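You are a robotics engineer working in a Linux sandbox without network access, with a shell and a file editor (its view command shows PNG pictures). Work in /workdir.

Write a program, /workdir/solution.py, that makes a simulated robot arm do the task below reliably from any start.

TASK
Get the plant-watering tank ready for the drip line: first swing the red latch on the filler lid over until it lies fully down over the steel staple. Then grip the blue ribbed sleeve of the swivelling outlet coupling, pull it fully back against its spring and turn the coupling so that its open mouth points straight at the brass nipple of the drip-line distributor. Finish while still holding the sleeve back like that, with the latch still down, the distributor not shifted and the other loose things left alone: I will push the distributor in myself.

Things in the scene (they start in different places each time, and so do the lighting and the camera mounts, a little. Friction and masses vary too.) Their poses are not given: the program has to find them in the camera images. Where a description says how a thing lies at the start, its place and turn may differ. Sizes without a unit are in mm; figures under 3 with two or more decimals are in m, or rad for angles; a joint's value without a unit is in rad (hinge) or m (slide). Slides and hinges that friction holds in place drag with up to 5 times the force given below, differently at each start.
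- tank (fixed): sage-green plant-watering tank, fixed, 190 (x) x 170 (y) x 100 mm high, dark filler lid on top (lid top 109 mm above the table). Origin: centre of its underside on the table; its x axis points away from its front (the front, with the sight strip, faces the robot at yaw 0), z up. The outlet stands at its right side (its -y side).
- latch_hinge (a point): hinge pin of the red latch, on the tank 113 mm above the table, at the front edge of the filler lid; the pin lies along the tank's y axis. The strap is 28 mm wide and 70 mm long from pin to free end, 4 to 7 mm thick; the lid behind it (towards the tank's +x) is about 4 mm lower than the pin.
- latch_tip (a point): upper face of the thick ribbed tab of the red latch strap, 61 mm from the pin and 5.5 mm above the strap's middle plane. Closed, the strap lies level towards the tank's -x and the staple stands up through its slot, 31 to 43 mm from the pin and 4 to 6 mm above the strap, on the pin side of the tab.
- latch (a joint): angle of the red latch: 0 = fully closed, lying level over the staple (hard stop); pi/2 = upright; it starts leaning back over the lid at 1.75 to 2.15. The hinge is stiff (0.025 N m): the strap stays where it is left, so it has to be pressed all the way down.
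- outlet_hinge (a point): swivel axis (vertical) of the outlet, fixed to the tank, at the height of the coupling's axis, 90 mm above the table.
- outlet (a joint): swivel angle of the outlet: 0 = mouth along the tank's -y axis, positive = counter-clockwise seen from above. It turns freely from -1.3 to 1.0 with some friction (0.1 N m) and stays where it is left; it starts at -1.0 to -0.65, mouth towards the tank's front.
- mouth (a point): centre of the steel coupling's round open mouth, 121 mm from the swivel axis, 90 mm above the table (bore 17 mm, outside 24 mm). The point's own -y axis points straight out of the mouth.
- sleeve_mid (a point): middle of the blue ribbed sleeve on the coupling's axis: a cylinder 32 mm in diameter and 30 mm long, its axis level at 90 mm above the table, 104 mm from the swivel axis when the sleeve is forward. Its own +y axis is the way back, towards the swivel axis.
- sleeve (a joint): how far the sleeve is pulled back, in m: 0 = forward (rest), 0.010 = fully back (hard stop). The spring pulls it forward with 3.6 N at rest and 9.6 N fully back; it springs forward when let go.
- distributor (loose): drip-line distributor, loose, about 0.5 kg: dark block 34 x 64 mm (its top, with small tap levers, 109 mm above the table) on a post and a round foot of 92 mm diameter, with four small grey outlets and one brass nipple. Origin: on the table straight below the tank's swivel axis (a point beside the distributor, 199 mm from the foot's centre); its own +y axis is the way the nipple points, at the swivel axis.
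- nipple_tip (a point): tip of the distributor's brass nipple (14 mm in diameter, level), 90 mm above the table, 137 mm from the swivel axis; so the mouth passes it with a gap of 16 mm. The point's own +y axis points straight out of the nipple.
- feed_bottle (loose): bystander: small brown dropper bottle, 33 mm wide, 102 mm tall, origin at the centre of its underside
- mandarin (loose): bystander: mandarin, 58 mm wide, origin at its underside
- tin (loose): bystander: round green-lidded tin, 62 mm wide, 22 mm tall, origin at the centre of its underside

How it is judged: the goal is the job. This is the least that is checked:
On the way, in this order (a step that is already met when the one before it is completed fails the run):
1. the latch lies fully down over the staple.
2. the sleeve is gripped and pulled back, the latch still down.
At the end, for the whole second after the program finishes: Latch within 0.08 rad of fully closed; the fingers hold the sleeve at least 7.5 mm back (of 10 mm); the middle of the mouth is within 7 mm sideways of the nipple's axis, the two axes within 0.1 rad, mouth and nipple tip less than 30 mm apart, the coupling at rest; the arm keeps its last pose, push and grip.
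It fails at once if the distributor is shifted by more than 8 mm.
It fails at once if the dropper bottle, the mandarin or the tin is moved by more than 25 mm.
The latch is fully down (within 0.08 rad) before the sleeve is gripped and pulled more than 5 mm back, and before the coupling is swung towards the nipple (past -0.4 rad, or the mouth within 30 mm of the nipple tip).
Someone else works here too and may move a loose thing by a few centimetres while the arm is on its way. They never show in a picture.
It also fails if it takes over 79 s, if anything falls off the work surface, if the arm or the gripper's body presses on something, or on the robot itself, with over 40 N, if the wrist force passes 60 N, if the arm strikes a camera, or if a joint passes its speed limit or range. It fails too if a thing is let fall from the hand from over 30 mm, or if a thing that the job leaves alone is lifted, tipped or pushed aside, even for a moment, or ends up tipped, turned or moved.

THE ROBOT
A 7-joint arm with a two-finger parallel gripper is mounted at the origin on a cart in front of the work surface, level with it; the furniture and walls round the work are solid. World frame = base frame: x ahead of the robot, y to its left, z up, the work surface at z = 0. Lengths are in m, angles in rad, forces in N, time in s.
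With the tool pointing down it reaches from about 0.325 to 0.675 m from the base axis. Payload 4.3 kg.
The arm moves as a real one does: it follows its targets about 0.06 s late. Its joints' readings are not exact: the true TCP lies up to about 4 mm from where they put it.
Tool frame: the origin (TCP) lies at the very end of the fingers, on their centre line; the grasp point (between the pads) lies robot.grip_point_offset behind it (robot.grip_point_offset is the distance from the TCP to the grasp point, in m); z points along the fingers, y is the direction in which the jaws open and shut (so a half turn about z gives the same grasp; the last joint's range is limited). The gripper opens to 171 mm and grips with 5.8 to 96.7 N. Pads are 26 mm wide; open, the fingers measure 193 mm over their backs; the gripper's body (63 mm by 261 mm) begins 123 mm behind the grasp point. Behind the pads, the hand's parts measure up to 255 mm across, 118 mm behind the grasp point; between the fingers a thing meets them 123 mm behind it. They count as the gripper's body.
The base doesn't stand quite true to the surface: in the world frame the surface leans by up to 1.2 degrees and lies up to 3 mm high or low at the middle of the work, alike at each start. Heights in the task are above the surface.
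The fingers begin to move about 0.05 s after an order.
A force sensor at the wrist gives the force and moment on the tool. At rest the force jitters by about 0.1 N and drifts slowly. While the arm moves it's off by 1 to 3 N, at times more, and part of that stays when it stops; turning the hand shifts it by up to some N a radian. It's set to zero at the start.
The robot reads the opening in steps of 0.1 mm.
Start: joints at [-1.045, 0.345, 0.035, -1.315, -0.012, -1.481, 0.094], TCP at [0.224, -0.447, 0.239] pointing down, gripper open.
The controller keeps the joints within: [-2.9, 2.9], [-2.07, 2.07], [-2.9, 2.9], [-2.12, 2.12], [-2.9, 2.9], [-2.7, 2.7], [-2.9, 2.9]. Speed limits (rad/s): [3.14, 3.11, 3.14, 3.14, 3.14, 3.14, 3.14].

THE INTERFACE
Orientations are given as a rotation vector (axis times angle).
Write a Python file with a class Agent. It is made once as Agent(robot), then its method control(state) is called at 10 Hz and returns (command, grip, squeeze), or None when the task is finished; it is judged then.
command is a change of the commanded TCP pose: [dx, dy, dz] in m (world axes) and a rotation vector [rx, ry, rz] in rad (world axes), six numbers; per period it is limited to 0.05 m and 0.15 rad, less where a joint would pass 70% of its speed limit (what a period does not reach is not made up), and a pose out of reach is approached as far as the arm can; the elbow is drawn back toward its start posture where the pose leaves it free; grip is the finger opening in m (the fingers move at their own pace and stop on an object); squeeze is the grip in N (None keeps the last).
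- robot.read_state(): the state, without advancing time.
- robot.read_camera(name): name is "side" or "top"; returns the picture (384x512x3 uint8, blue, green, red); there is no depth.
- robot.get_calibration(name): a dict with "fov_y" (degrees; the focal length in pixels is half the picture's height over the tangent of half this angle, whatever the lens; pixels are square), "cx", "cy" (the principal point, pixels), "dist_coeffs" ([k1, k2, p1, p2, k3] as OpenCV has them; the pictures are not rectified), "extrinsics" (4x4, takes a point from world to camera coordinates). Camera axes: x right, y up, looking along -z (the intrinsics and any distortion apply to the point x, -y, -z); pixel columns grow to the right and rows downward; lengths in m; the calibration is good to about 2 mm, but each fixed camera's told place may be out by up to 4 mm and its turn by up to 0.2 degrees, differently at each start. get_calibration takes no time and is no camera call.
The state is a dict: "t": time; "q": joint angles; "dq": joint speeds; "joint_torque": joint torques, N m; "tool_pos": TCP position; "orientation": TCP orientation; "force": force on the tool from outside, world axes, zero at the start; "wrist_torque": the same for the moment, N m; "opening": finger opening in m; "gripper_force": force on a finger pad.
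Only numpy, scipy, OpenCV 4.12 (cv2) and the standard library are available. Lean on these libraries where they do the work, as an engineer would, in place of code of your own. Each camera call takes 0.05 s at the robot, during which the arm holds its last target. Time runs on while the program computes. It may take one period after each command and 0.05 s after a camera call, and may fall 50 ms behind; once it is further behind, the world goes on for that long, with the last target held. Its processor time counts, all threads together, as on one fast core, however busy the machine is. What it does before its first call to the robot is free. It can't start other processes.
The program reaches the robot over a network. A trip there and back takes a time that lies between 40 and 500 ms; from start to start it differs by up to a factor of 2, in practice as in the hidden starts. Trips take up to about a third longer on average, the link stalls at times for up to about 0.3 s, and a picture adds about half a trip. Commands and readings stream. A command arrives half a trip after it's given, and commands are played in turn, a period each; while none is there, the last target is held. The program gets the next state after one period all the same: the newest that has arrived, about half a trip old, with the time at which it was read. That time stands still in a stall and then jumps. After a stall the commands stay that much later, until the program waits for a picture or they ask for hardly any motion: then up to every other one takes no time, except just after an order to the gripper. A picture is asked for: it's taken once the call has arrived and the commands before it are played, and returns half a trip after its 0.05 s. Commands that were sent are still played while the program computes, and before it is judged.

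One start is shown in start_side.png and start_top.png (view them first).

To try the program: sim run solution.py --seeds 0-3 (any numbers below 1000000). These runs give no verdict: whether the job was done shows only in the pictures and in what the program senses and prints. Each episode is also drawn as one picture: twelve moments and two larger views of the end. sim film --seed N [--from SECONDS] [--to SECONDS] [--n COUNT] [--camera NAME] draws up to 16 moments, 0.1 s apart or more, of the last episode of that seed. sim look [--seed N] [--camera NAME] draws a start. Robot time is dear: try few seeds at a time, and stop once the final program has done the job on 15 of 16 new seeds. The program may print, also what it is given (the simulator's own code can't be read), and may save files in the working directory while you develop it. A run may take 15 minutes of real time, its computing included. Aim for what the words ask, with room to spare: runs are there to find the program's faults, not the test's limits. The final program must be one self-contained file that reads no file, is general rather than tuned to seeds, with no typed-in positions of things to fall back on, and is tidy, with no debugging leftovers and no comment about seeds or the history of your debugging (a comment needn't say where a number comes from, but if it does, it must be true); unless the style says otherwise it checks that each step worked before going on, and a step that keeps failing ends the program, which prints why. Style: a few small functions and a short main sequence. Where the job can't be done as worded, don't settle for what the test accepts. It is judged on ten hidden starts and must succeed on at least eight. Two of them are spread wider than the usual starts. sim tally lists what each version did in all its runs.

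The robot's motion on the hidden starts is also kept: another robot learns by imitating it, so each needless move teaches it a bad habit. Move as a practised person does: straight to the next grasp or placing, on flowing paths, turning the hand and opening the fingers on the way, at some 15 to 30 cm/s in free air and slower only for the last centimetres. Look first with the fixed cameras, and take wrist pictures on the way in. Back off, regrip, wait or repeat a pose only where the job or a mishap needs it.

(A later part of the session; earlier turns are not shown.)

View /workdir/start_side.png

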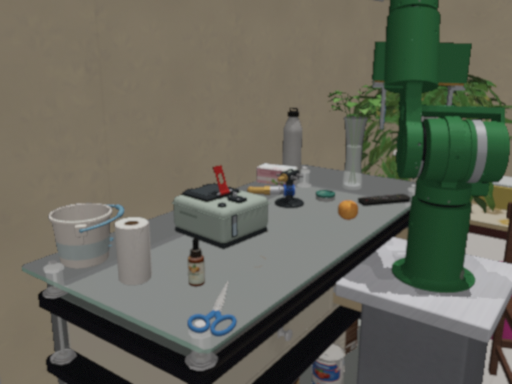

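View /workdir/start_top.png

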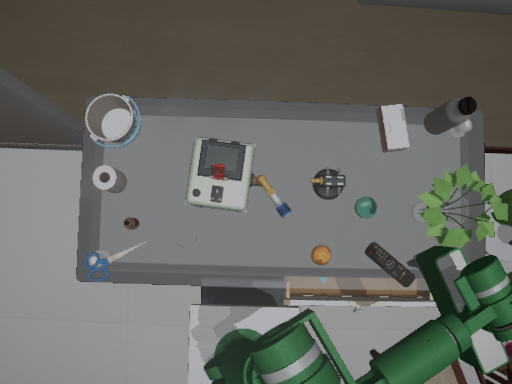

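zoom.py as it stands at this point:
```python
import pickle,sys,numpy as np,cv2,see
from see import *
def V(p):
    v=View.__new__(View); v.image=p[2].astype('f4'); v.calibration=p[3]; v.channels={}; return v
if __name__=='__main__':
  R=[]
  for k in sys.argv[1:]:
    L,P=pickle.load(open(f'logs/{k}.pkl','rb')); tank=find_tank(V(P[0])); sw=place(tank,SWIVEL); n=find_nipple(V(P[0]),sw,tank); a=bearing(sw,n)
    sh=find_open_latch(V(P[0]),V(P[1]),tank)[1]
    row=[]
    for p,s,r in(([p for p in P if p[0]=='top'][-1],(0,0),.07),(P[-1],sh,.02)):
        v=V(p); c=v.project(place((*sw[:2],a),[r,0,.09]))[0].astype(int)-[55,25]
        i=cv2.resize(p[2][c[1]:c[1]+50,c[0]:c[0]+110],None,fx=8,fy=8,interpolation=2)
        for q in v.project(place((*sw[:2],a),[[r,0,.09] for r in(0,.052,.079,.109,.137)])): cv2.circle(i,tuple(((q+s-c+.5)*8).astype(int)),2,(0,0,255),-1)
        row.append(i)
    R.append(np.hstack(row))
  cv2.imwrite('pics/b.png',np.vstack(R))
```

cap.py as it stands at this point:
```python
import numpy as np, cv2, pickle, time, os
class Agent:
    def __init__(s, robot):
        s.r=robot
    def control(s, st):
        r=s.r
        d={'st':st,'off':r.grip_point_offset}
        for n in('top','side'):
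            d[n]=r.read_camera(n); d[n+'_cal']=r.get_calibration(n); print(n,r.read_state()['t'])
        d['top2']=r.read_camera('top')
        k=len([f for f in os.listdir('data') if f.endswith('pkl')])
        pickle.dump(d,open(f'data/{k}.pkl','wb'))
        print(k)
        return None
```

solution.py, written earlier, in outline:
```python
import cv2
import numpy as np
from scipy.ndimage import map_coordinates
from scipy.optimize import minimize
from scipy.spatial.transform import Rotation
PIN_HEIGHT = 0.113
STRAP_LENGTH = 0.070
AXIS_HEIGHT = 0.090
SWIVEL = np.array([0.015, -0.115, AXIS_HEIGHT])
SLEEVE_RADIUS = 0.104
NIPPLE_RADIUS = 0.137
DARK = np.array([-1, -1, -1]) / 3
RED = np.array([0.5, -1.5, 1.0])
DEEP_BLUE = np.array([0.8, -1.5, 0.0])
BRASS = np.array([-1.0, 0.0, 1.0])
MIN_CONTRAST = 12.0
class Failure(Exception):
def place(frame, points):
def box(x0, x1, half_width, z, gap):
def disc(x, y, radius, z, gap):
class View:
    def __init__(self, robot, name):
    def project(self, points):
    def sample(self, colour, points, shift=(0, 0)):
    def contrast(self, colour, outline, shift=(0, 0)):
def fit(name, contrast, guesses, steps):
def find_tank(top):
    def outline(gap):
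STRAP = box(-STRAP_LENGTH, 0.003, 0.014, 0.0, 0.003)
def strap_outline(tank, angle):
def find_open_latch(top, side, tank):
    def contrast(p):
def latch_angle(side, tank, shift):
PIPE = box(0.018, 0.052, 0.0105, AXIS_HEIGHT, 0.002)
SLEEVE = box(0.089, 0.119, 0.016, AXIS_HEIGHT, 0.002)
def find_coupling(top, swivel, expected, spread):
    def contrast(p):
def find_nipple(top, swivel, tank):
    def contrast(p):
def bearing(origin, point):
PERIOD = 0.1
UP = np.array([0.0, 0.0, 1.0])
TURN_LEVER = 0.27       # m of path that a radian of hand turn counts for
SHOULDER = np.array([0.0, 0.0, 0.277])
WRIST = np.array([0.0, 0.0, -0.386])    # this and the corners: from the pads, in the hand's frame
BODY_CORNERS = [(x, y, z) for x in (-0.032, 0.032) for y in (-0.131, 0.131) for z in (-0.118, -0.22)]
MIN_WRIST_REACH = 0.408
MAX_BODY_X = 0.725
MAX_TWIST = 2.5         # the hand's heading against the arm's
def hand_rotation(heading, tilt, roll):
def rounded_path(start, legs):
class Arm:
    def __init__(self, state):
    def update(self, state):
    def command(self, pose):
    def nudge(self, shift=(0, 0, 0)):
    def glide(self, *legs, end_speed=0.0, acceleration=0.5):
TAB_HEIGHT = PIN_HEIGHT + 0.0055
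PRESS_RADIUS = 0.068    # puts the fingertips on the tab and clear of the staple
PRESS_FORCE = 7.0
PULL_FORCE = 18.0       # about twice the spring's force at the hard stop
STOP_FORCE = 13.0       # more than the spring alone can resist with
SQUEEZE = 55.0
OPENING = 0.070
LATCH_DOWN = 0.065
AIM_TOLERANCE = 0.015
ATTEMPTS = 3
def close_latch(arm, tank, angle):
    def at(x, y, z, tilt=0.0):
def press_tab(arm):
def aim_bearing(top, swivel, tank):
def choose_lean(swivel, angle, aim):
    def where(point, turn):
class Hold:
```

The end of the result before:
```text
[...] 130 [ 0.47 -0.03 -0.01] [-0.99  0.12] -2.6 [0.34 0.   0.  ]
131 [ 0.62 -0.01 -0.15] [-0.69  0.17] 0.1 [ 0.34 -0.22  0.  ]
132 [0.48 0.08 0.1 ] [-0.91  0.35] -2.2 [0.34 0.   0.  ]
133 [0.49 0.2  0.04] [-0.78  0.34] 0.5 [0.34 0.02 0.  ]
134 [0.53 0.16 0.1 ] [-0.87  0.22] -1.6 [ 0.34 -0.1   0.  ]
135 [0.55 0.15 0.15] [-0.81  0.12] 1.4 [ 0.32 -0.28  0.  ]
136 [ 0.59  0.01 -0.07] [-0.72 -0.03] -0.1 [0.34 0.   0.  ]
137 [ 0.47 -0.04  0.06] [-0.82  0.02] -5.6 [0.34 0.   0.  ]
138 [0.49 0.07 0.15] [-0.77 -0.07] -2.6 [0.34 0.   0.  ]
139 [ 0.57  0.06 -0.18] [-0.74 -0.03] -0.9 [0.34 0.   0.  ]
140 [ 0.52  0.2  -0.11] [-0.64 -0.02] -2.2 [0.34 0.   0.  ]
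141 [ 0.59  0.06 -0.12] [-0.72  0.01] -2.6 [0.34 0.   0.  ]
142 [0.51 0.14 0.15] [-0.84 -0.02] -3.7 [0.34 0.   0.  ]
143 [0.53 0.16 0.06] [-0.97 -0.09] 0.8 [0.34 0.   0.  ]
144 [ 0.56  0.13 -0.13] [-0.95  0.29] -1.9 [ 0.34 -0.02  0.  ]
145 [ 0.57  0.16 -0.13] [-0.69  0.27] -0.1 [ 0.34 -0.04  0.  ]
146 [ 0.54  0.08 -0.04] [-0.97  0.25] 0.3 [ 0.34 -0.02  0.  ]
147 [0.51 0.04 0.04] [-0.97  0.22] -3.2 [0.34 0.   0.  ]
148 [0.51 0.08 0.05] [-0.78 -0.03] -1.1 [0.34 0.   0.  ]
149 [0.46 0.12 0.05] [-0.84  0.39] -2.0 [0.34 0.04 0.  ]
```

```bash
cd /workdir; cat solution.py logw.py > dev.py; sim run dev.py --seeds 105 | tee /tmp/o; if ! grep -q Traceback /tmp/o; then for s in 111 126 133; do sim run dev.py --seeds $s; done; (cat dev.py; echo "
_la=latch_angle; _q=[0,0,0.2]
def latch_angle(*a): return _la(*a)+_q.pop()") > dev2.py; sim run dev2.py --seeds 140; python3 zoom.py 9 10 11 12 13; fi
cat > ev.py <<'E'
from zoom import *
np.set_printoptions(precision=3,suppress=True,linewidth=170)
for k in sys.argv[1:]:
    L,P=pickle.load(open(f'logs/{k}.pkl','rb')); tank=find_tank(V(P[0])); sw=place(tank,SWIVEL); n=find_nipple(V(P[0]),sw,tank); a=bearing(sw,n)
    v=V(P[-2]); b,p=find_coupling(v,sw,a,.2); b2=fit('',lambda p:v.contrast(BRASS,place((*sw[:2],p[0]),PIPE)),[[a]],[.02])[0]
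    c=V(P[1]).project(place(n,[.062,0,0]))[0].astype(int); w=np.s_[c[1]:c[1]+8,c[0]-16:c[0]+16]
    m=cv2.matchTemplate(P[-1][2][c[1]-8:c[1]+16,c[0]-28:c[0]+28],P[1][2][w],cv2.TM_CCOEFF_NORMED)
    Q=np.array([s['q'] for s,_,_ in L]); F=[np.linalg.norm(s['force']) for s,_,_ in L]
    print(k,np.array([b-a,b2-a,p*1e3]),'foot',np.array(cv2.minMaxLoc(m)[3])-[12,8],'q4',Q[:,3].min().round(2),'q7',abs(Q[:,6]).max().round(2),'Fpk@',L[np.argmax(F)][0]['t'],L[-1][0]['force'],L[-1][0]['opening'])
E
python3 ev.py $(seq 5 13)
```

View /workdir/pics/b.png

```text
seed 105: ran (16.02 s, 0.11 s of it while the program computed)
  peaks (forces smoothed over 0.04 s; joint_speed as a share of its limit): {'wrist_N': 33.74, 'joint_speed': 0.53}
  printed:
    find_tank [0.6161 0.1554 0.0243]; aim_bearing -1.3994; find_coupling [-2.4496  0.0008]; aim_bearing -1.3994; choose_lean [ 0.22 -0.42  0.  ]; latch_angle -0.0169; find_coupling [-1.3994  0.01  ]; Ready: latch down, aim off by -0.000 rad, sleeve 10.0 mm back under 16 N
    log 9
seed 105 drawn, picture: /workdir/pics/film_25_105.png
1 run
seed 111: ran (18.34 s, 0.12 s of it while the program computed)
  peaks (forces smoothed over 0.04 s; joint_speed as a share of its limit): {'wrist_N': 23.57, 'joint_speed': 0.19}
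  printed:
    find_tank [ 0.4662 -0.0087  0.0779]; aim_bearing -1.1174; find_coupling [-2.4331 -0.0004]; aim_bearing -1.1174; choose_lean [0.34 0.   1.  ]; latch_angle 0.0206; find_coupling [-1.1864  0.0092]; find_coupling [-1.1149  0.009 ]; Ready: latch down, aim off by -0.002 rad, sleeve 9.0 mm back under 18 N
    log 10
seed 111 drawn, picture: /workdir/pics/film_26_111.png
1 run
seed 126: ran (18.57 s, 0.12 s of it while the program computed)
  peaks (forces smoothed over 0.04 s; joint_speed as a share of its limit): {'wrist_N': 29.22, 'joint_speed': 0.36}
  printed:
    find_tank [0.5392 0.0935 0.1972]; aim_bearing -1.0185; find_coupling [-2.3471 -0.0006]; aim_bearing -1.019; choose_lean [ 0.22 -0.32  1.  ]; latch_angle 0.0106; find_coupling [-1.0673  0.0095]; find_coupling [-1.0166  0.0097]; Ready: latch down, aim off by -0.002 rad, sleeve 9.7 mm back under 18 N
    log 11
seed 126 drawn, picture: /workdir/pics/film_27_126.png
1 run
seed 133: ran (17.16 s, 0.12 s of it while the program computed)
  peaks (forces smoothed over 0.04 s; joint_speed as a share of its limit): {'wrist_N': 23.77, 'joint_speed': 0.53}
  printed:
    find_tank [0.5054 0.2239 0.0457]; aim_bearing -1.191; find_coupling [-2.313   0.0009]; aim_bearing -1.1908; choose_lean [0.34 0.   0.  ]; latch_angle -0.0169; find_coupling [-1.2167  0.0104]; find_coupling [-1.1871  0.0104]; Ready: latch down, aim off by -0.004 rad, sleeve 10.4 mm back under 18 N
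    log 12
seed 133 drawn, picture: /workdir/pics/film_28_133.png
1 run
seed 140: ran (24.58 s, 0.12 s of it while the program computed)
  peaks (forces smoothed over 0.04 s; joint_speed as a share of its limit): {'wrist_N': 26.21, 'joint_speed': 0.53}
  printed:
    find_tank [ 0.5154  0.1972 -0.0723]; aim_bearing -1.6714; find_coupling [-2.3075  0.0014]; aim_bearing -1.6709; choose_lean [0.34 0.   0.  ]; latch_angle -0.0025; aim_bearing -1.6714; choose_lean [0.34 0.   0.  ]; latch_angle -0.0019; find_coupling [-1.7199  0.012 ]; find_coupling [-1.6727  0.0117]; Ready: latch down, aim off by 0.001 rad, sleeve 11.7 mm back under 19 N
    log 13
seed 140 drawn, picture: /workdir/pics/film_29_140.png
1 run
5 [0.005 0.011 9.943] foot [0 0] q4 -2.02 q7 2.26 Fpk@ 11.6 [  5.027 -17.82   -0.847] 0.031512
6 [ 0.002  0.005 10.264] foot [0 0] q4 -2.0 q7 2.03 Fpk@ 6.7333 [  1.575 -16.188   0.269] 0.030784
7 [ 0.005 -0.005 10.263] foot [0 0] q4 -1.9 q7 1.94 Fpk@ 6.6667 [  0.077 -19.767   0.481] 0.029848
8 [0.008 0.005 9.159] foot [0 0] q4 -1.82 q7 1.62 Fpk@ 15.175 [  5.93  -17.157   1.215] 0.030576
9 [0.001 0.004 9.903] foot [0 0] q4 -2.03 q7 2.09 Fpk@ 11.8333 [ -7.702 -17.427  -3.695] 0.03172
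10 [0.005 0.002 9.05 ] foot [-4  0] q4 -1.88 q7 1.57 Fpk@ 14.9083 [ 14.097 -14.478   1.132] 0.030056
11 [ 0.002 -0.003  9.622] foot [1 0] q4 -1.98 q7 2.17 Fpk@ 12.7667 [  9.541 -15.662  -1.542] 0.031512
12 [ 0.005  0.014 10.556] foot [0 0] q4 -1.95 q7 2.01 Fpk@ 11.3917 [  1.958 -17.525   0.695] 0.030368
13 [ 0.003  0.004 11.768] foot [0 0] q4 -1.94 q7 1.79 Fpk@ 19.575 [ -0.611 -19.128   0.408] 0.03016
```

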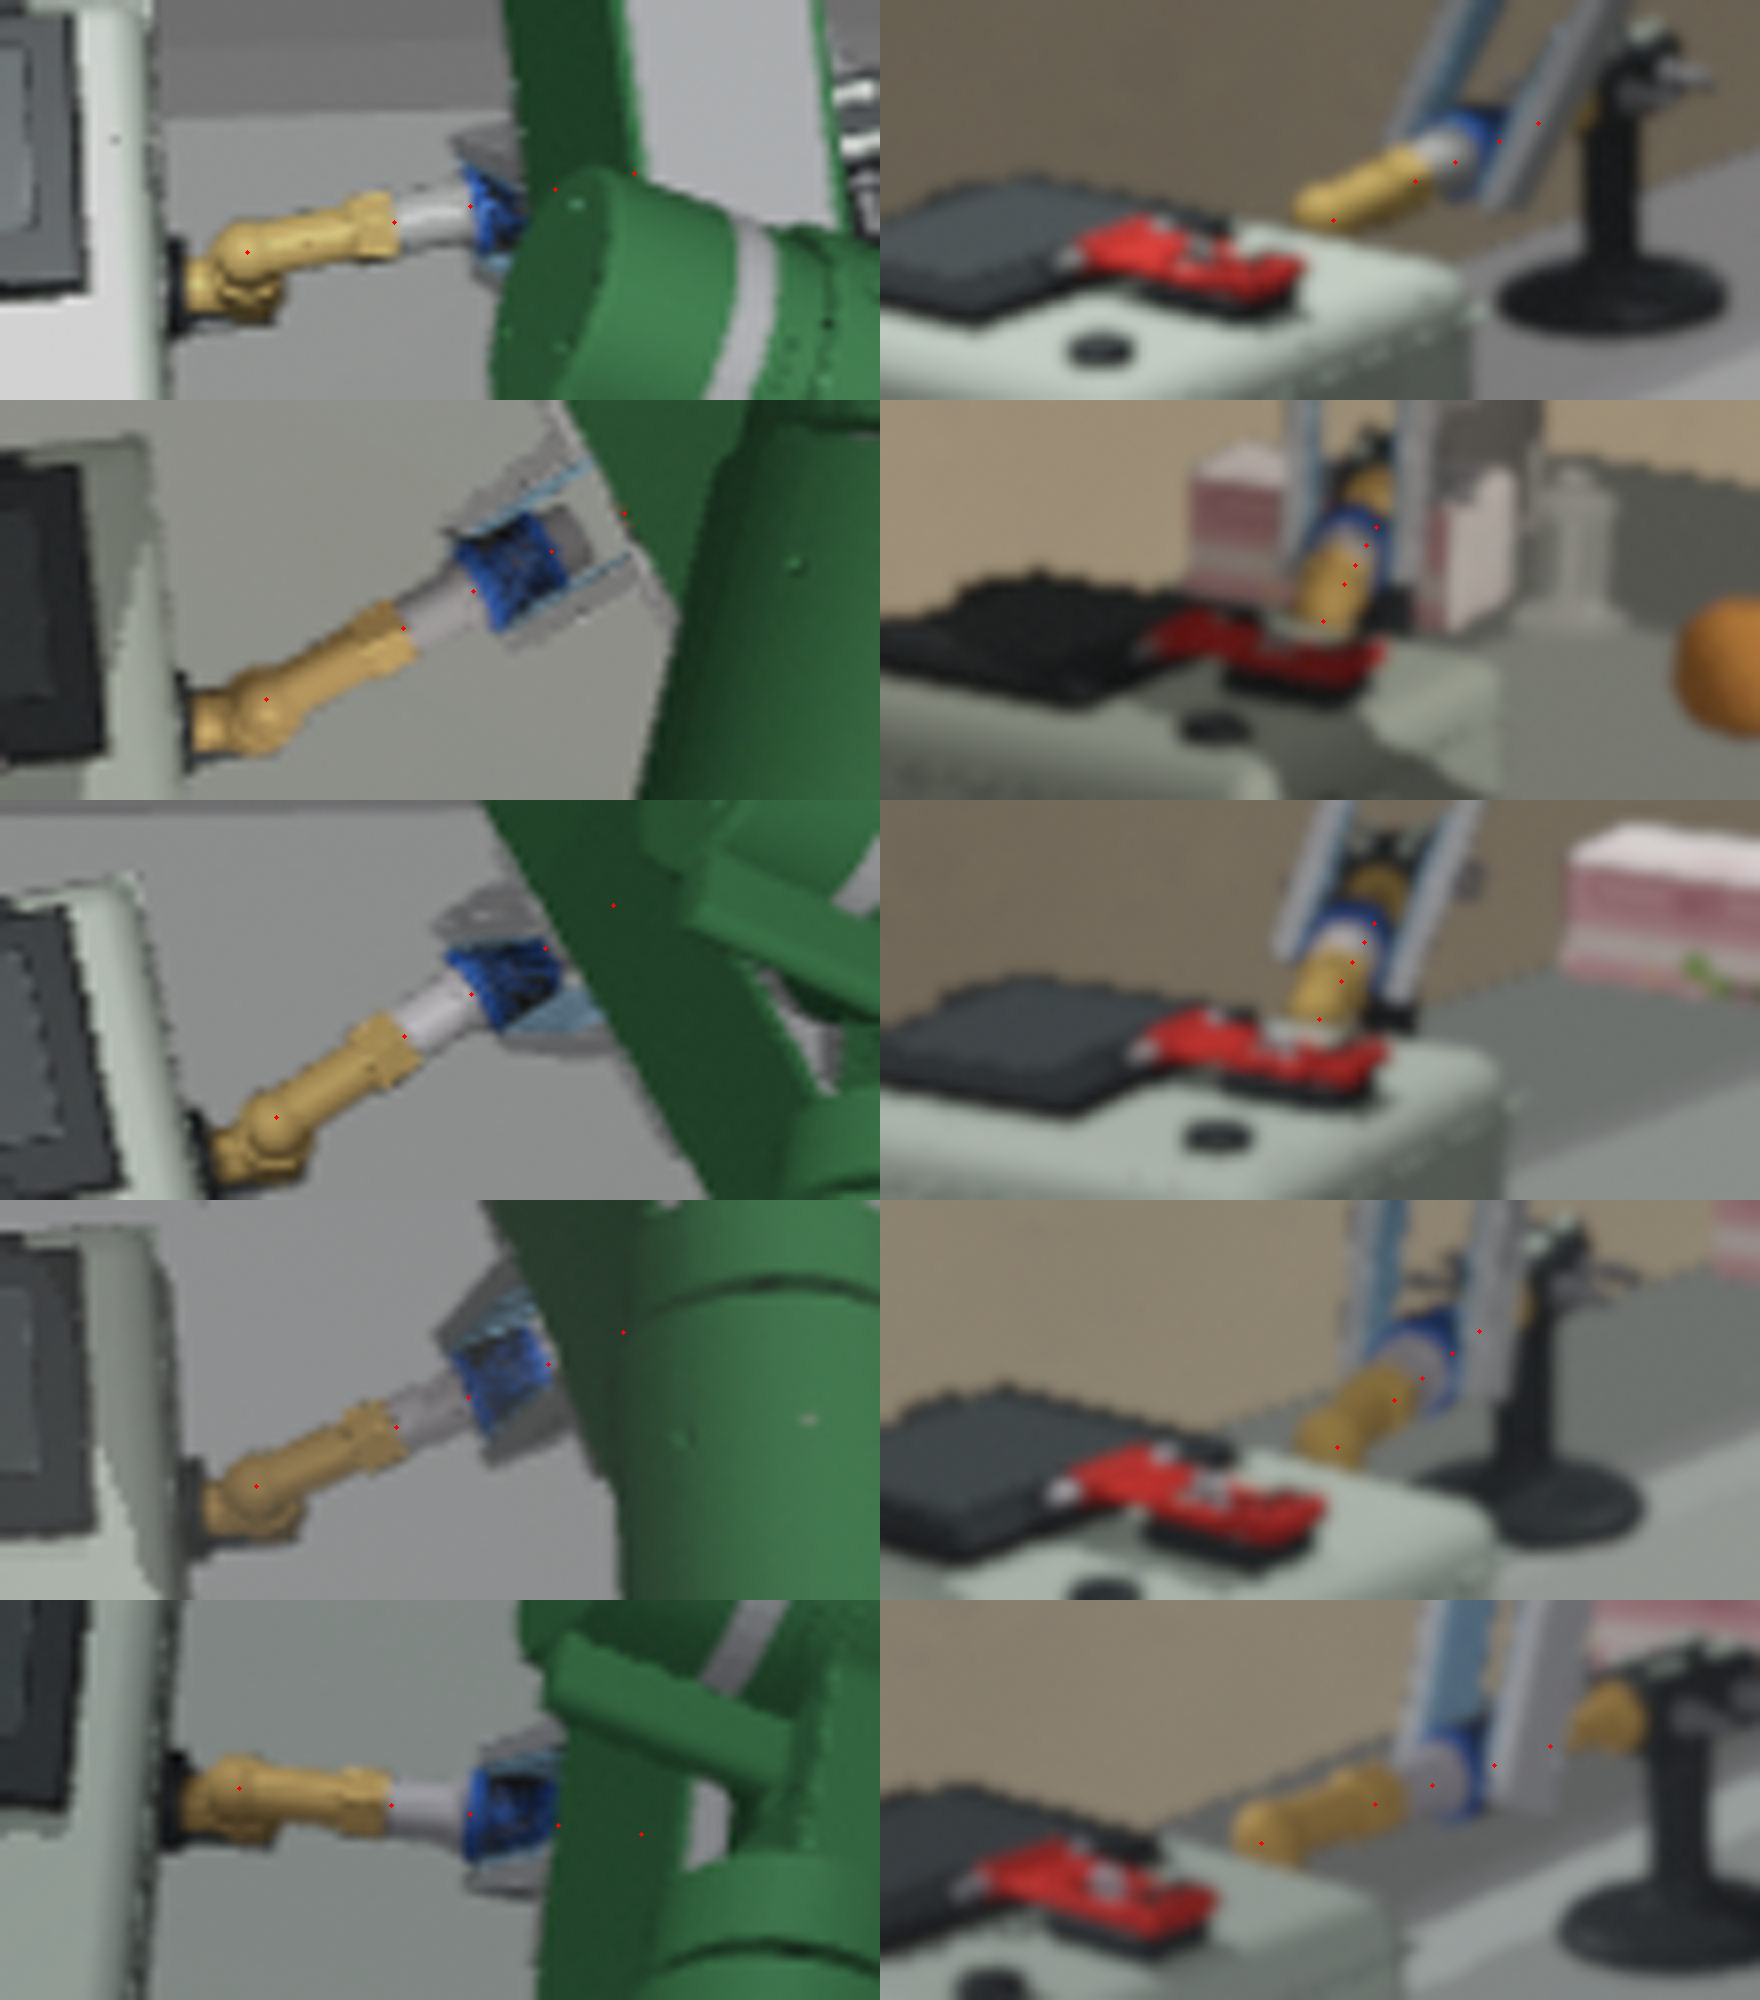

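```bash
cd /workdir; sim tally | cut -c1-230; sed -n '/- moving/,$p' solution.py
```

View /workdir/pics/film_26_111.png

```text
version 1, cap.py: 1 runs, on seeds 0; peak wrist force 0 N, highest fall 0 mm, largest shift of a thing to be left alone 0 mm
version 2, cap.py: 11 runs, on seeds 1-11; peak wrist force 0 N, highest fall 0 mm, largest shift of a thing to be left alone 0 mm
version 3, dev.py: 1 runs, on seeds 0; peak wrist force 25 N, highest fall 0 mm, largest shift of a thing to be left alone 0 mm
version 4, dev.py: 4 runs, on seeds 0,3,7,9; peak wrist force 60 N, highest fall 0 mm, largest shift of a thing to be left alone 0 mm
version 5, dev.py: 3 runs, on seeds 3,7,11; peak wrist force 36 N, highest fall 0 mm, largest shift of a thing to be left alone 0 mm
version 6, dev.py: 3 runs, on seeds 1,7,11; peak wrist force 29 N, highest fall 0 mm, largest shift of a thing to be left alone 0 mm
version 7, dev2.py: 1 runs, on seeds 9; peak wrist force 24 N, highest fall 0 mm, largest shift of a thing to be left alone 0 mm
version 8, dev.py: 4 runs, on seeds 105,111,126,133; peak wrist force 34 N, highest fall 0 mm, largest shift of a thing to be left alone 0 mm
version 9, dev2.py: 1 runs, on seeds 140; peak wrist force 26 N, highest fall 0 mm, largest shift of a thing to be left alone 0 mm
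The program as it stands hasn't run.
# ---------------------------------------------------------------- moving

PERIOD = 0.1
UP = np.array([0.0, 0.0, 1.0])
TURN_LEVER = 0.27       # m of path that a radian of hand turn counts for
SHOULDER = np.array([0.0, 0.0, 0.277])
WRIST = np.array([0.0, 0.0, -0.386])    # this and the corners: from the pads, in the hand's frame
BODY_CORNERS = [(x, y, z) for x in (-0.032, 0.032) for y in (-0.131, 0.131) for z in (-0.118, -0.22)]
MIN_WRIST_REACH = 0.408
MAX_BODY_X = 0.725
MAX_TWIST = 2.5         # the hand's heading against the arm's


def hand_rotation(heading, tilt, roll):
    """Fingers down, jaws across the heading; the fingers are tilted towards it and rolled about it."""
    return Rotation.from_euler("ZXY", np.transpose([heading, roll + np.pi, tilt]))


def rounded_path(start, legs):
    """Dense poses and speed limits along legs of (pose, speed, radius of the corner at its end)."""
    scale = [1, 1, 1, TURN_LEVER, TURN_LEVER, TURN_LEVER]
    u = np.linspace(0, 1, 40)[1:, None]
    poses, speeds = [start], [0.0]
    for (corner, speed, radius), (onward, next_speed, _) in zip(legs, legs[1:] + legs[-1:]):
        enter, leave = (corner + (end - corner) * min(
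            0.9, radius / (np.linalg.norm((end - corner) * scale) + 1e-9)) for end in (poses[-1], onward))
        poses += list(poses[-1] + u * (enter - poses[-1]))
        poses += list((1 - u) ** 2 * enter + 2 * u * (1 - u) * corner + u ** 2 * leave)
        speeds += [speed] * len(u) + [min(speed, next_speed)] * len(u)
    return np.array(poses), np.array(speeds), np.linalg.norm(np.diff(poses, axis=0) * scale, axis=1)


class Arm:
    """The commanded pose (x, y, z, heading, tilt, roll) and grip; its motions yield one command a period."""

    def __init__(self, state):
        self.state, self.fresh = state, True
        self.rotation = Rotation.from_rotvec(state["orientation"])
        self.pose = np.r_[state["tool_pos"], bearing((0, 0), self.rotation.apply([1, 0, 0])), 0, 0]
        self.grip = state["opening"]
        self.squeeze = 20.0

    def update(self, state):
        self.state, self.fresh = state, state["t"] > self.state["t"]

    def command(self, pose):
        rotation = hand_rotation(*pose[3:])
        change = np.r_[pose[:3] - self.pose[:3], (rotation * self.rotation.inv()).as_rotvec()]
        self.pose, self.rotation = np.array(pose), rotation
        return change, self.grip, self.squeeze

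    def nudge(self, shift=(0, 0, 0)):
        return self.command(self.pose + np.r_[shift, 0, 0, 0])

    def glide(self, *legs, end_speed=0.0, acceleration=0.5):
        poses, speeds, lengths = rounded_path(self.pose, legs)
        distance = np.r_[0, np.cumsum(lengths)]
        speeds[-1] = end_speed
        speeds = np.sqrt(np.min(speeds ** 2 + 2 * acceleration * abs(distance - distance[:, None]), axis=1))
        times = np.r_[0, np.cumsum(2 * lengths / (speeds[1:] + speeds[:-1] + 1e-6))]
        for t in np.linspace(0, times[-1], int(np.ceil(times[-1] / PERIOD)) + 1)[1:]:
            yield self.command(np.array([np.interp(t, times, axis) for axis in poses.T]))


# ---------------------------------------------------------------- the job

TAB_HEIGHT = PIN_HEIGHT + 0.0055
PRESS_RADIUS = 0.068    # puts the fingertips on the tab and clear of the staple
PRESS_FORCE = 7.0
PULL_FORCE = 18.0       # about twice the spring's force at the hard stop
STOP_FORCE = 13.0       # more than the spring alone can resist with
SQUEEZE = 55.0
OPENING = 0.070
LATCH_DOWN = 0.065
AIM_TOLERANCE = 0.015
ATTEMPTS = 3


def close_latch(arm, tank, angle):
    """Sweep the strap over with shut fingers and press its tab; returns the table height it implies."""
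    def at(x, y, z, tilt=0.0):
        return np.r_[place(tank, [x, y, TAB_HEIGHT + z]), tank[2], tilt, 0]

    if angle > 0.7:
        behind = 0.038 - STRAP_LENGTH * min(np.cos(angle), 0)
        legs = [(at(behind, -0.07, 0.050, 0.2), 0.30, 0.05), (at(behind, 0, 0.036, 0.2), 0.20, 0.022),
                (at(-0.02, 0, 0.040, 0.05), 0.13, 0.01), (at(-PRESS_RADIUS, 0, 0.035), 0.11, 0.022)]
    else:
        legs = [(at(-PRESS_RADIUS, 0, 0.065), 0.25, 0.02)]
    arm.grip = 0.004
    yield from arm.glide(*legs, (at(-PRESS_RADIUS, 0, 0.005), 0.08, 0), end_speed=0.01)
    return (yield from press_tab(arm)) - TAB_HEIGHT


def press_tab(arm):
    """Go down until the latch's stop resists, waiting for late readings; returns the height there."""
    for _ in range(50):
        force, lag = arm.state["force"][2], arm.state["tool_pos"][2] - arm.pose[2]
        if force > (PRESS_FORCE if lag < 0.006 else 2 * PRESS_FORCE):
            return arm.state["tool_pos"][2]
        if arm.pose[2] < TAB_HEIGHT - 0.015:
            break
        yield arm.nudge(-UP * arm.fresh * np.clip(0.004 - lag, 0.0003, 0.0009))
    raise Failure("the fingers felt no stop under the latch")


def aim_bearing(top, swivel, tank):
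    """The way the mouth has to point to face the nipple."""
    nipple = find_nipple(top, swivel, tank)
    aim = bearing(swivel, nipple)
    if abs(nipple[2] - aim) > 0.15 or not 0.126 < np.linalg.norm((nipple - swivel)[:2]) < 0.151:
        raise Failure("the distributor stands where the mouth cannot line up with its nipple")
    return aim


def choose_lean(swivel, angle, aim):
    """Tilt and roll of the hand on the sleeve, and whether to turn it about for the last joint's sake.

    Tilting away from the tank lets the top camera see the sleeve, but the elbow must not be
    cramped at the grip, nor the gripper's body near the back wall at the end of the swing.
    """
    tilt, roll = np.mgrid[0.22:0.34:7j, -0.42:0.42:43j].reshape(2, -1)
    hands = hand_rotation(np.full_like(tilt, np.pi), tilt, roll)

    def where(point, turn):
        return place((*swivel[:2], turn), hands.apply(point) + [SLEEVE_RADIUS - 0.005, 0, AXIS_HEIGHT])

    cramped = MIN_WRIST_REACH - np.linalg.norm(where(WRIST, angle) - SHOULDER, axis=1)
    too_far = np.max([where(corner, aim)[:, 0] for corner in BODY_CORNERS], axis=0) - MAX_BODY_X
    best = np.argmin(100 * (cramped.clip(0) + too_far.clip(0)) + roll ** 2 - tilt)
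    return tilt[best], roll[best], aim + np.pi - bearing((0, 0), where(WRIST, aim)[best]) > MAX_TWIST


class Hold:
    """Where the pads hold the sleeve, in polar coordinates about the swivel axis."""

    def __init__(self, swivel, angle, aim, height, pad_offset):
        self.swivel, self.angle, self.height, self.pad_offset = swivel, angle, height, pad_offset
        self.radius = SLEEVE_RADIUS
        self.tilt, self.roll, self.turned_about = choose_lean(swivel, angle, aim)

    def outward(self):
        return np.array([np.cos(self.angle), np.sin(self.angle), 0])

    def pose(self, standoff=0.0):
        pose = np.r_[self.swivel[:2], self.height, self.angle + np.pi, self.tilt, self.roll]
        if self.turned_about:
            pose[3:] = self.angle, -self.tilt, -self.roll
        pose[:3] += (self.radius * self.outward()
                     + hand_rotation(*pose[3:]).apply([0, 0, self.pad_offset - standoff]))
        return pose


def reach_sleeve(arm, hold):
    """Rise clear of the latch, come down astride the sleeve and start closing the fingers."""
    rise = arm.pose + np.r_[0, 0, max(TAB_HEIGHT + 0.04 - arm.pose[2], 0), 0, 0, 0]
    path = arm.glide((rise, 0.20, 0.025), (hold.pose(0.075), 0.25, 0.03), (hold.pose(), 0.13, 0))
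    for command in path:
        yield command
        if arm.pose[2] > TAB_HEIGHT + 0.012:
            arm.grip = OPENING
    arm.grip, arm.squeeze = 0.0, SQUEEZE
    yield arm.nudge()


def keep_pull(arm, hold, gain):
    """One period of force control, gain in m/N: draw the sleeve back, give way to vertical load."""
    if np.linalg.norm(arm.state["force"]) > 52:
        raise Failure("the coupling is jammed")
    if arm.fresh:
        lack = min(PULL_FORCE - arm.state["force"] @ hold.outward(), 15)
        hold.radius -= lack * (gain if lack > 0 else 5e-5)
        hold.height += 3e-5 * arm.state["force"][2]
    return arm.command(hold.pose())


def pull_sleeve(arm, hold):
    """Once the fingers have closed on the sleeve, draw it to its stop; returns whether it got there."""
    for _ in range(15):
        if arm.state["gripper_force"] > 0.7 * SQUEEZE:
            break
        yield arm.nudge()
    for _ in range(40):
        travel = SLEEVE_RADIUS - hold.radius
        if not sleeve_in_hand(arm) or travel > 0.030:
            break
        if travel > 0.007 and arm.state["force"] @ hold.outward() > STOP_FORCE:
            return True
        yield keep_pull(arm, hold, 9e-5)
    return False


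def sleeve_in_hand(arm):
    return 0.028 < arm.state["opening"] < 0.036


def let_go(arm, hold):
    """Release the sleeve and withdraw, ready for another attempt."""
    arm.grip = OPENING
    for _ in range(3):
        yield arm.nudge()
    yield from arm.glide((hold.pose(0.11), 0.2, 0))


def swing(arm, hold, turn):
    """Turn the coupling smoothly, keeping up the pull and giving way to vertical load."""
    count = int(np.ceil((0.5 + abs(turn) / 0.7) / PERIOD))
    shares = (1 - np.cos(np.linspace(0, np.pi, count + 1)[1:])) / 2
    for angle in hold.angle + turn * np.r_[shares, 1]:
        if not sleeve_in_hand(arm):
            raise Failure("the sleeve slipped out of the fingers")
        hold.angle = angle
        yield keep_pull(arm, hold, 1.2e-4)


def aim_coupling(robot, arm, hold, aim):
    """Swing to just short of the nipple, then close the gap that the top camera shows."""
    turn = aim - hold.angle - 0.03
    for _ in range(6):
        yield from swing(arm, hold, turn)
        angle, pulled = find_coupling(View(robot, "top"), hold.swivel, hold.angle, 0.2)
        turn, pull = aim - angle, arm.state["force"] @ hold.outward()
        status = f"aim off by {turn:.3f} rad, sleeve {pulled * 1000:.1f} mm back under {pull:.0f} N"
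        if abs(turn) < AIM_TOLERANCE and pulled > 0.008 and pull > STOP_FORCE:
            return status
    raise Failure(f"the coupling would not settle: {status}")


def job(robot, arm):
    top, side = View(robot, "top"), View(robot, "side")
    tank = find_tank(top)
    swivel = place(tank, SWIVEL)
    latch, shift = find_open_latch(top, side, tank)
    aim = aim_bearing(top, swivel, tank)
    outlet, _ = find_coupling(top, swivel, tank[2] - np.pi / 2 - 0.8, 0.5)
    height = AXIS_HEIGHT
    for _ in range(ATTEMPTS):
        if latch > LATCH_DOWN:
            height = AXIS_HEIGHT + (yield from close_latch(arm, tank, latch))
            aim = aim_bearing(View(robot, "top"), swivel, tank)
        hold = Hold(swivel, outlet, aim, height, robot.grip_point_offset)
        yield from reach_sleeve(arm, hold)
        latch = latch_angle(View(robot, "side"), tank, shift)
        if latch <= LATCH_DOWN and (yield from pull_sleeve(arm, hold)):
            print("Ready: latch down,", (yield from aim_coupling(robot, arm, hold, aim)))
            return
        yield from let_go(arm, hold)
    raise Failure("the latch would not stay down" if latch > LATCH_DOWN else "the sleeve would not pull back")


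class Agent:
    def __init__(self, robot):
        self.robot = robot
        self.arm = self.steps = None

    def control(self, state):
        if self.arm is None:
            self.arm = Arm(state)
            self.steps = job(self.robot, self.arm)
        self.arm.update(state)
        try:
            return next(self.steps, None)
        except Failure as failure:
            print("Stopped:", failure)
            return None
```

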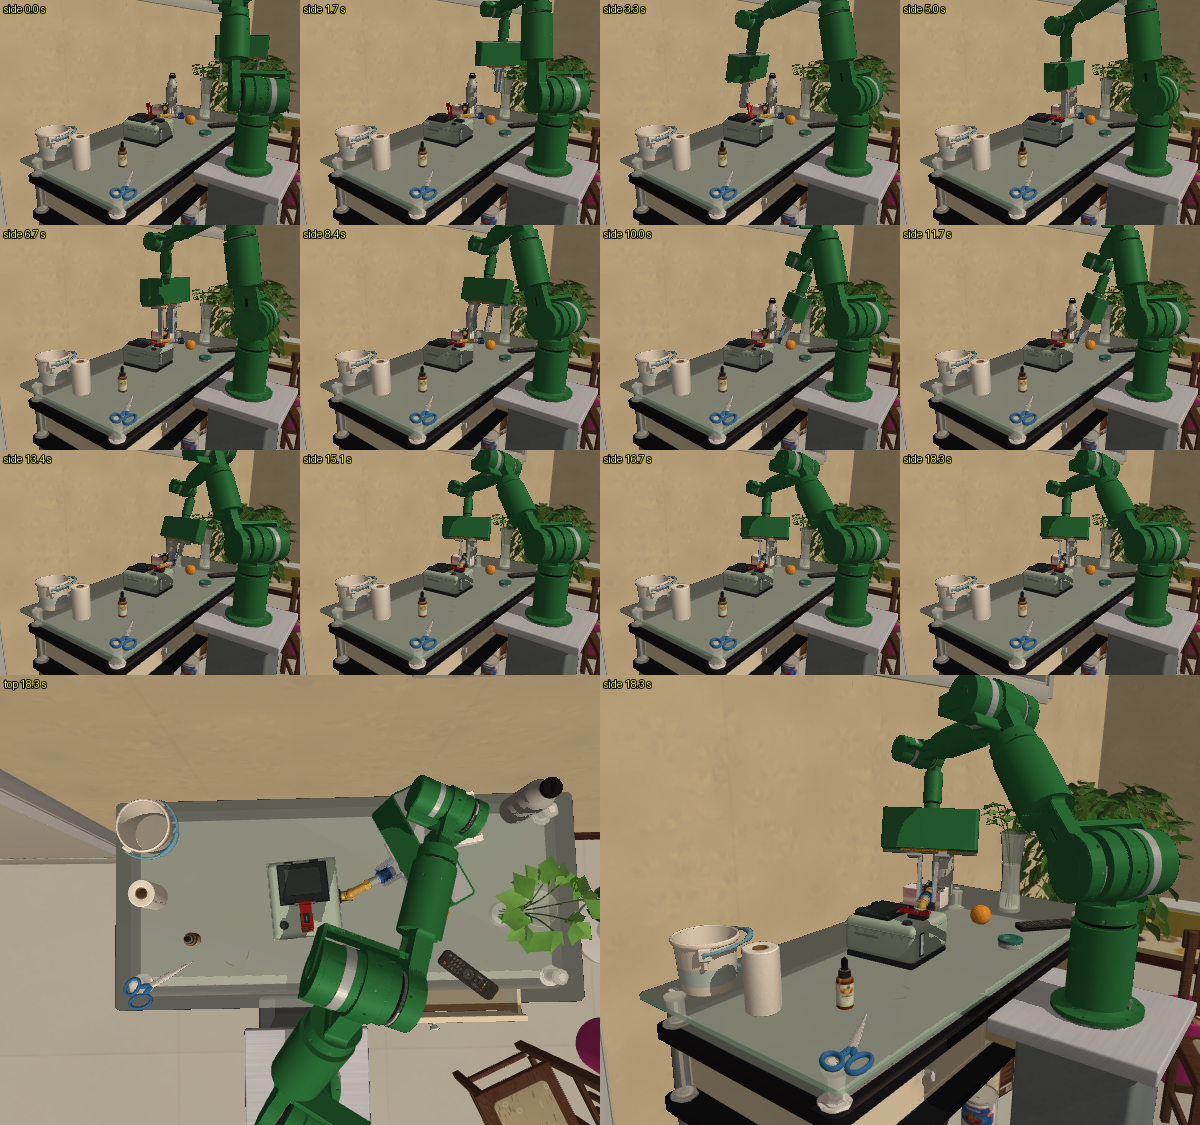

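```bash
cd /workdir; sed -i 's/^MIN_WRIST_REACH = 0.408/&  # from the shoulder; nearer, the elbow approaches its limit/; s/^MAX_BODY_X = 0.725/&      # workspace limit in front of the back wall/' solution.py
for r in 2000-2003 2004-2007 2008-2011 2012-2015; do sim run solution.py --seeds $r > /tmp/o; grep -v "printed:\|drawn" /tmp/o; [ $(grep -c Ready /tmp/o) = 4 ] || break; done; sim tally | tail -2; ls pics | grep _20[01][0-9]
```

```text
seed 2000: ran (15.43 s, 0.13 s of it while the program computed)
  peaks (forces smoothed over 0.04 s; joint_speed as a share of its limit): {'wrist_N': 25.46, 'joint_speed': 0.51}
    Ready: latch down, aim off by 0.006 rad, sleeve 9.9 mm back under 16 N
seed 2001: ran (15.73 s, 0.14 s of it while the program computed)
  peaks (forces smoothed over 0.04 s; joint_speed as a share of its limit): {'wrist_N': 29.04, 'joint_speed': 0.51}
    Ready: latch down, aim off by -0.000 rad, sleeve 9.0 mm back under 19 N
seed 2002: ran (14.53 s, 0.13 s of it while the program computed)
  peaks (forces smoothed over 0.04 s; joint_speed as a share of its limit): {'wrist_N': 20.88, 'joint_speed': 0.46}
    Ready: latch down, aim off by 0.001 rad, sleeve 10.3 mm back under 18 N
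seed 2003: ran (15.49 s, 0.18 s of it while the program computed)
  peaks (forces smoothed over 0.04 s; joint_speed as a share of its limit): {'wrist_N': 27.02, 'joint_speed': 0.49}
    Ready: latch down, aim off by 0.005 rad, sleeve 9.9 mm back under 15 N
4 run
seed 2004: ran (15.41 s, 0.12 s of it while the program computed)
  peaks (forces smoothed over 0.04 s; joint_speed as a share of its limit): {'wrist_N': 26.02, 'joint_speed': 0.56}
    Ready: latch down, aim off by 0.001 rad, sleeve 8.4 mm back under 16 N
seed 2005: ran (15.14 s, 0.12 s of it while the program computed)
  peaks (forces smoothed over 0.04 s; joint_speed as a share of its limit): {'wrist_N': 23.61, 'joint_speed': 0.49}
    Ready: latch down, aim off by -0.007 rad, sleeve 8.9 mm back under 21 N
seed 2006: ran (16.1 s, 0.12 s of it while the program computed)
  peaks (forces smoothed over 0.04 s; joint_speed as a share of its limit): {'wrist_N': 35.15, 'joint_speed': 0.39}
    Ready: latch down, aim off by 0.001 rad, sleeve 11.3 mm back under 18 N
seed 2007: ran (14.54 s, 0.13 s of it while the program computed)
  peaks (forces smoothed over 0.04 s; joint_speed as a share of its limit): {'wrist_N': 21.22, 'joint_speed': 0.45}
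    Ready: latch down, aim off by -0.001 rad, sleeve 9.9 mm back under 20 N
4 run
seed 2008: ran (15.53 s, 0.12 s of it while the program computed)
  peaks (forces smoothed over 0.04 s; joint_speed as a share of its limit): {'wrist_N': 24.44, 'joint_speed': 0.38}
    Ready: latch down, aim off by 0.003 rad, sleeve 10.1 mm back under 19 N
seed 2009: ran (15.29 s, 0.12 s of it while the program computed)
  peaks (forces smoothed over 0.04 s; joint_speed as a share of its limit): {'wrist_N': 35.9, 'joint_speed': 0.45}
    Ready: latch down, aim off by -0.001 rad, sleeve 10.5 mm back under 17 N
seed 2010: ran (15.84 s, 0.11 s of it while the program computed)
  peaks (forces smoothed over 0.04 s; joint_speed as a share of its limit): {'wrist_N': 31.84, 'joint_speed': 0.49}
    Ready: latch down, aim off by -0.004 rad, sleeve 10.2 mm back under 18 N
seed 2011: ran (15.02 s, 0.12 s of it while the program computed)
  peaks (forces smoothed over 0.04 s; joint_speed as a share of its limit): {'wrist_N': 26.39, 'joint_speed': 0.49}
    Ready: latch down, aim off by -0.002 rad, sleeve 8.2 mm back under 20 N
4 run
seed 2012: ran (14.71 s, 0.14 s of it while the program computed)
  peaks (forces smoothed over 0.04 s; joint_speed as a share of its limit): {'wrist_N': 26.07, 'joint_speed': 0.47}
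    Ready: latch down, aim off by -0.005 rad, sleeve 8.9 mm back under 18 N
seed 2013: ran (17.42 s, 0.12 s of it while the program computed)
  peaks (forces smoothed over 0.04 s; joint_speed as a share of its limit): {'wrist_N': 25.99, 'joint_speed': 0.19}
    Ready: latch down, aim off by -0.006 rad, sleeve 9.0 mm back under 21 N
seed 2014: ran (15.32 s, 0.12 s of it while the program computed)
  peaks (forces smoothed over 0.04 s; joint_speed as a share of its limit): {'wrist_N': 23.21, 'joint_speed': 0.53}
    Ready: latch down, aim off by 0.011 rad, sleeve 9.9 mm back under 17 N
seed 2015: ran (16.52 s, 0.12 s of it while the program computed)
  peaks (forces smoothed over 0.04 s; joint_speed as a share of its limit): {'wrist_N': 24.72, 'joint_speed': 0.18}
    Ready: latch down, aim off by 0.007 rad, sleeve 9.3 mm back under 17 N
4 run
version 9, dev2.py: 1 runs, on seeds 140; peak wrist force 26 N, highest fall 0 mm, largest shift of a thing to be left alone 0 mm
version 10, solution.py as it stands: 16 runs, on seeds 2000-2015; peak wrist force 36 N, highest fall 0 mm, largest shift of a thing to be left alone 0 mm
film_33_2000.png
film_33_2001.png
film_33_2002.png
film_33_2003.png
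film_37_2004.png
film_37_2005.png
film_37_2006.png
film_37_2007.png
film_41_2008.png
film_41_2009.png
film_41_2010.png
film_41_2011.png
film_45_2012.png
film_45_2013.png
film_45_2014.png
film_45_2015.png
```

```bash
cd /workdir; for s in 2004 2011; do sim run cap.py --seeds $s >/dev/null; done; python3 - <<'E'
import pickle,glob
from solution import *
for k in(12,13):
    d=pickle.load(open(f'data/{k}.pkl','rb')); v=View.__new__(View); v.image=d['top'].astype('f4'); v.calibration=d['top_cal']; v.channels={}
    t=find_tank(v); sw=place(t,SWIVEL); print('rest reading mm',find_coupling(v,sw,t[2]-np.pi/2-.8,.5)[1]*1e3,'nipple radius mm',np.linalg.norm((find_nipple(v,sw,t)-sw)[:2])*1e3)
I=[cv2.resize(cv2.imread(glob.glob(f'pics/film_*_{s}.png')[0])[785:965,190:470],None,fx=1.7,fy=1.7,interpolation=2) for s in range(2000,2016)]
cv2.imwrite('pics/a.png',np.vstack([np.hstack(I[i:i+4]) for i in range(0,16,4)]))
E
grep -n -i "seed\|debug\|open(" solution.py
```

View /workdir/pics/a.png

```text
rest reading mm -1.4968719482421875 nipple radius mm 137.65763980310152
rest reading mm -0.677490234375 nipple radius mm 137.3363236880829
```

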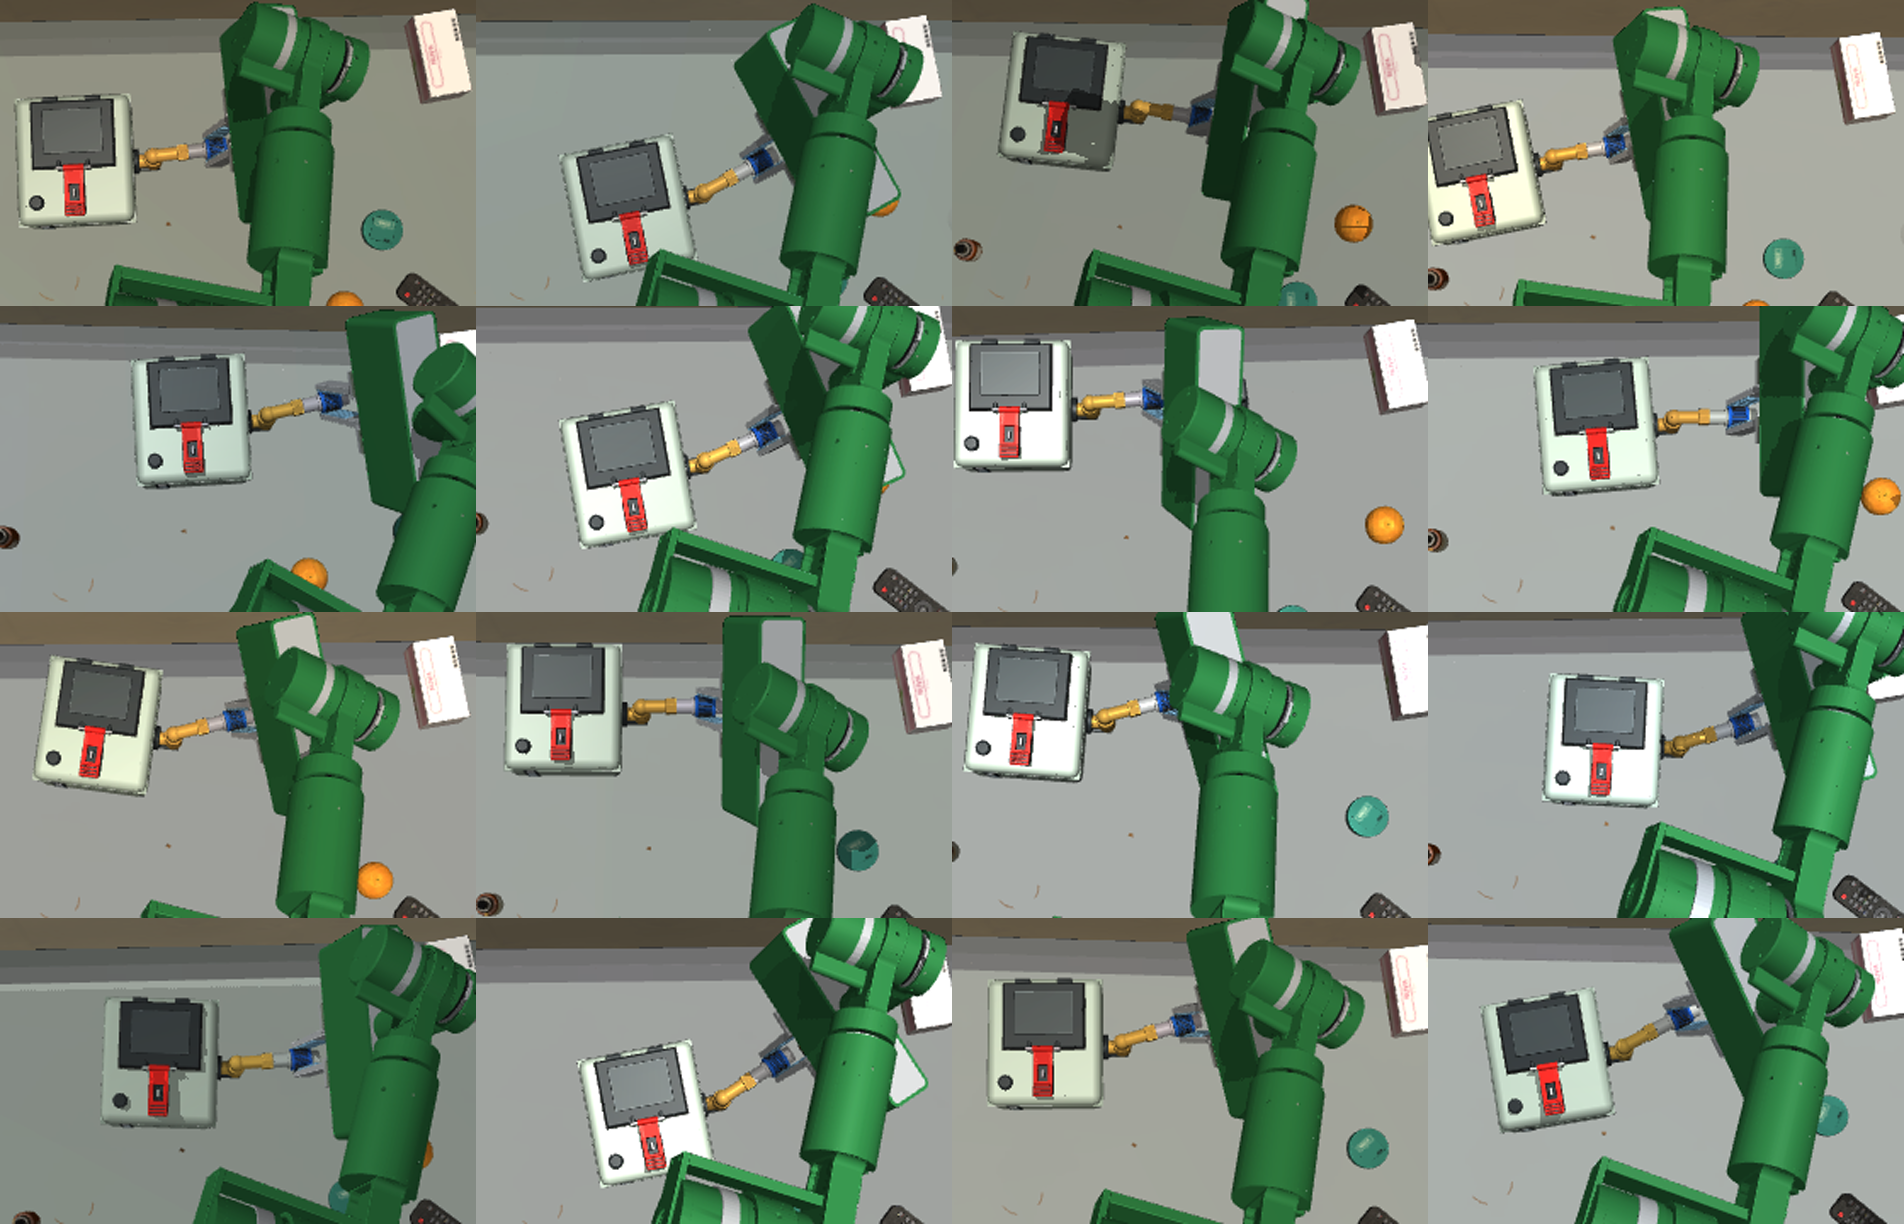

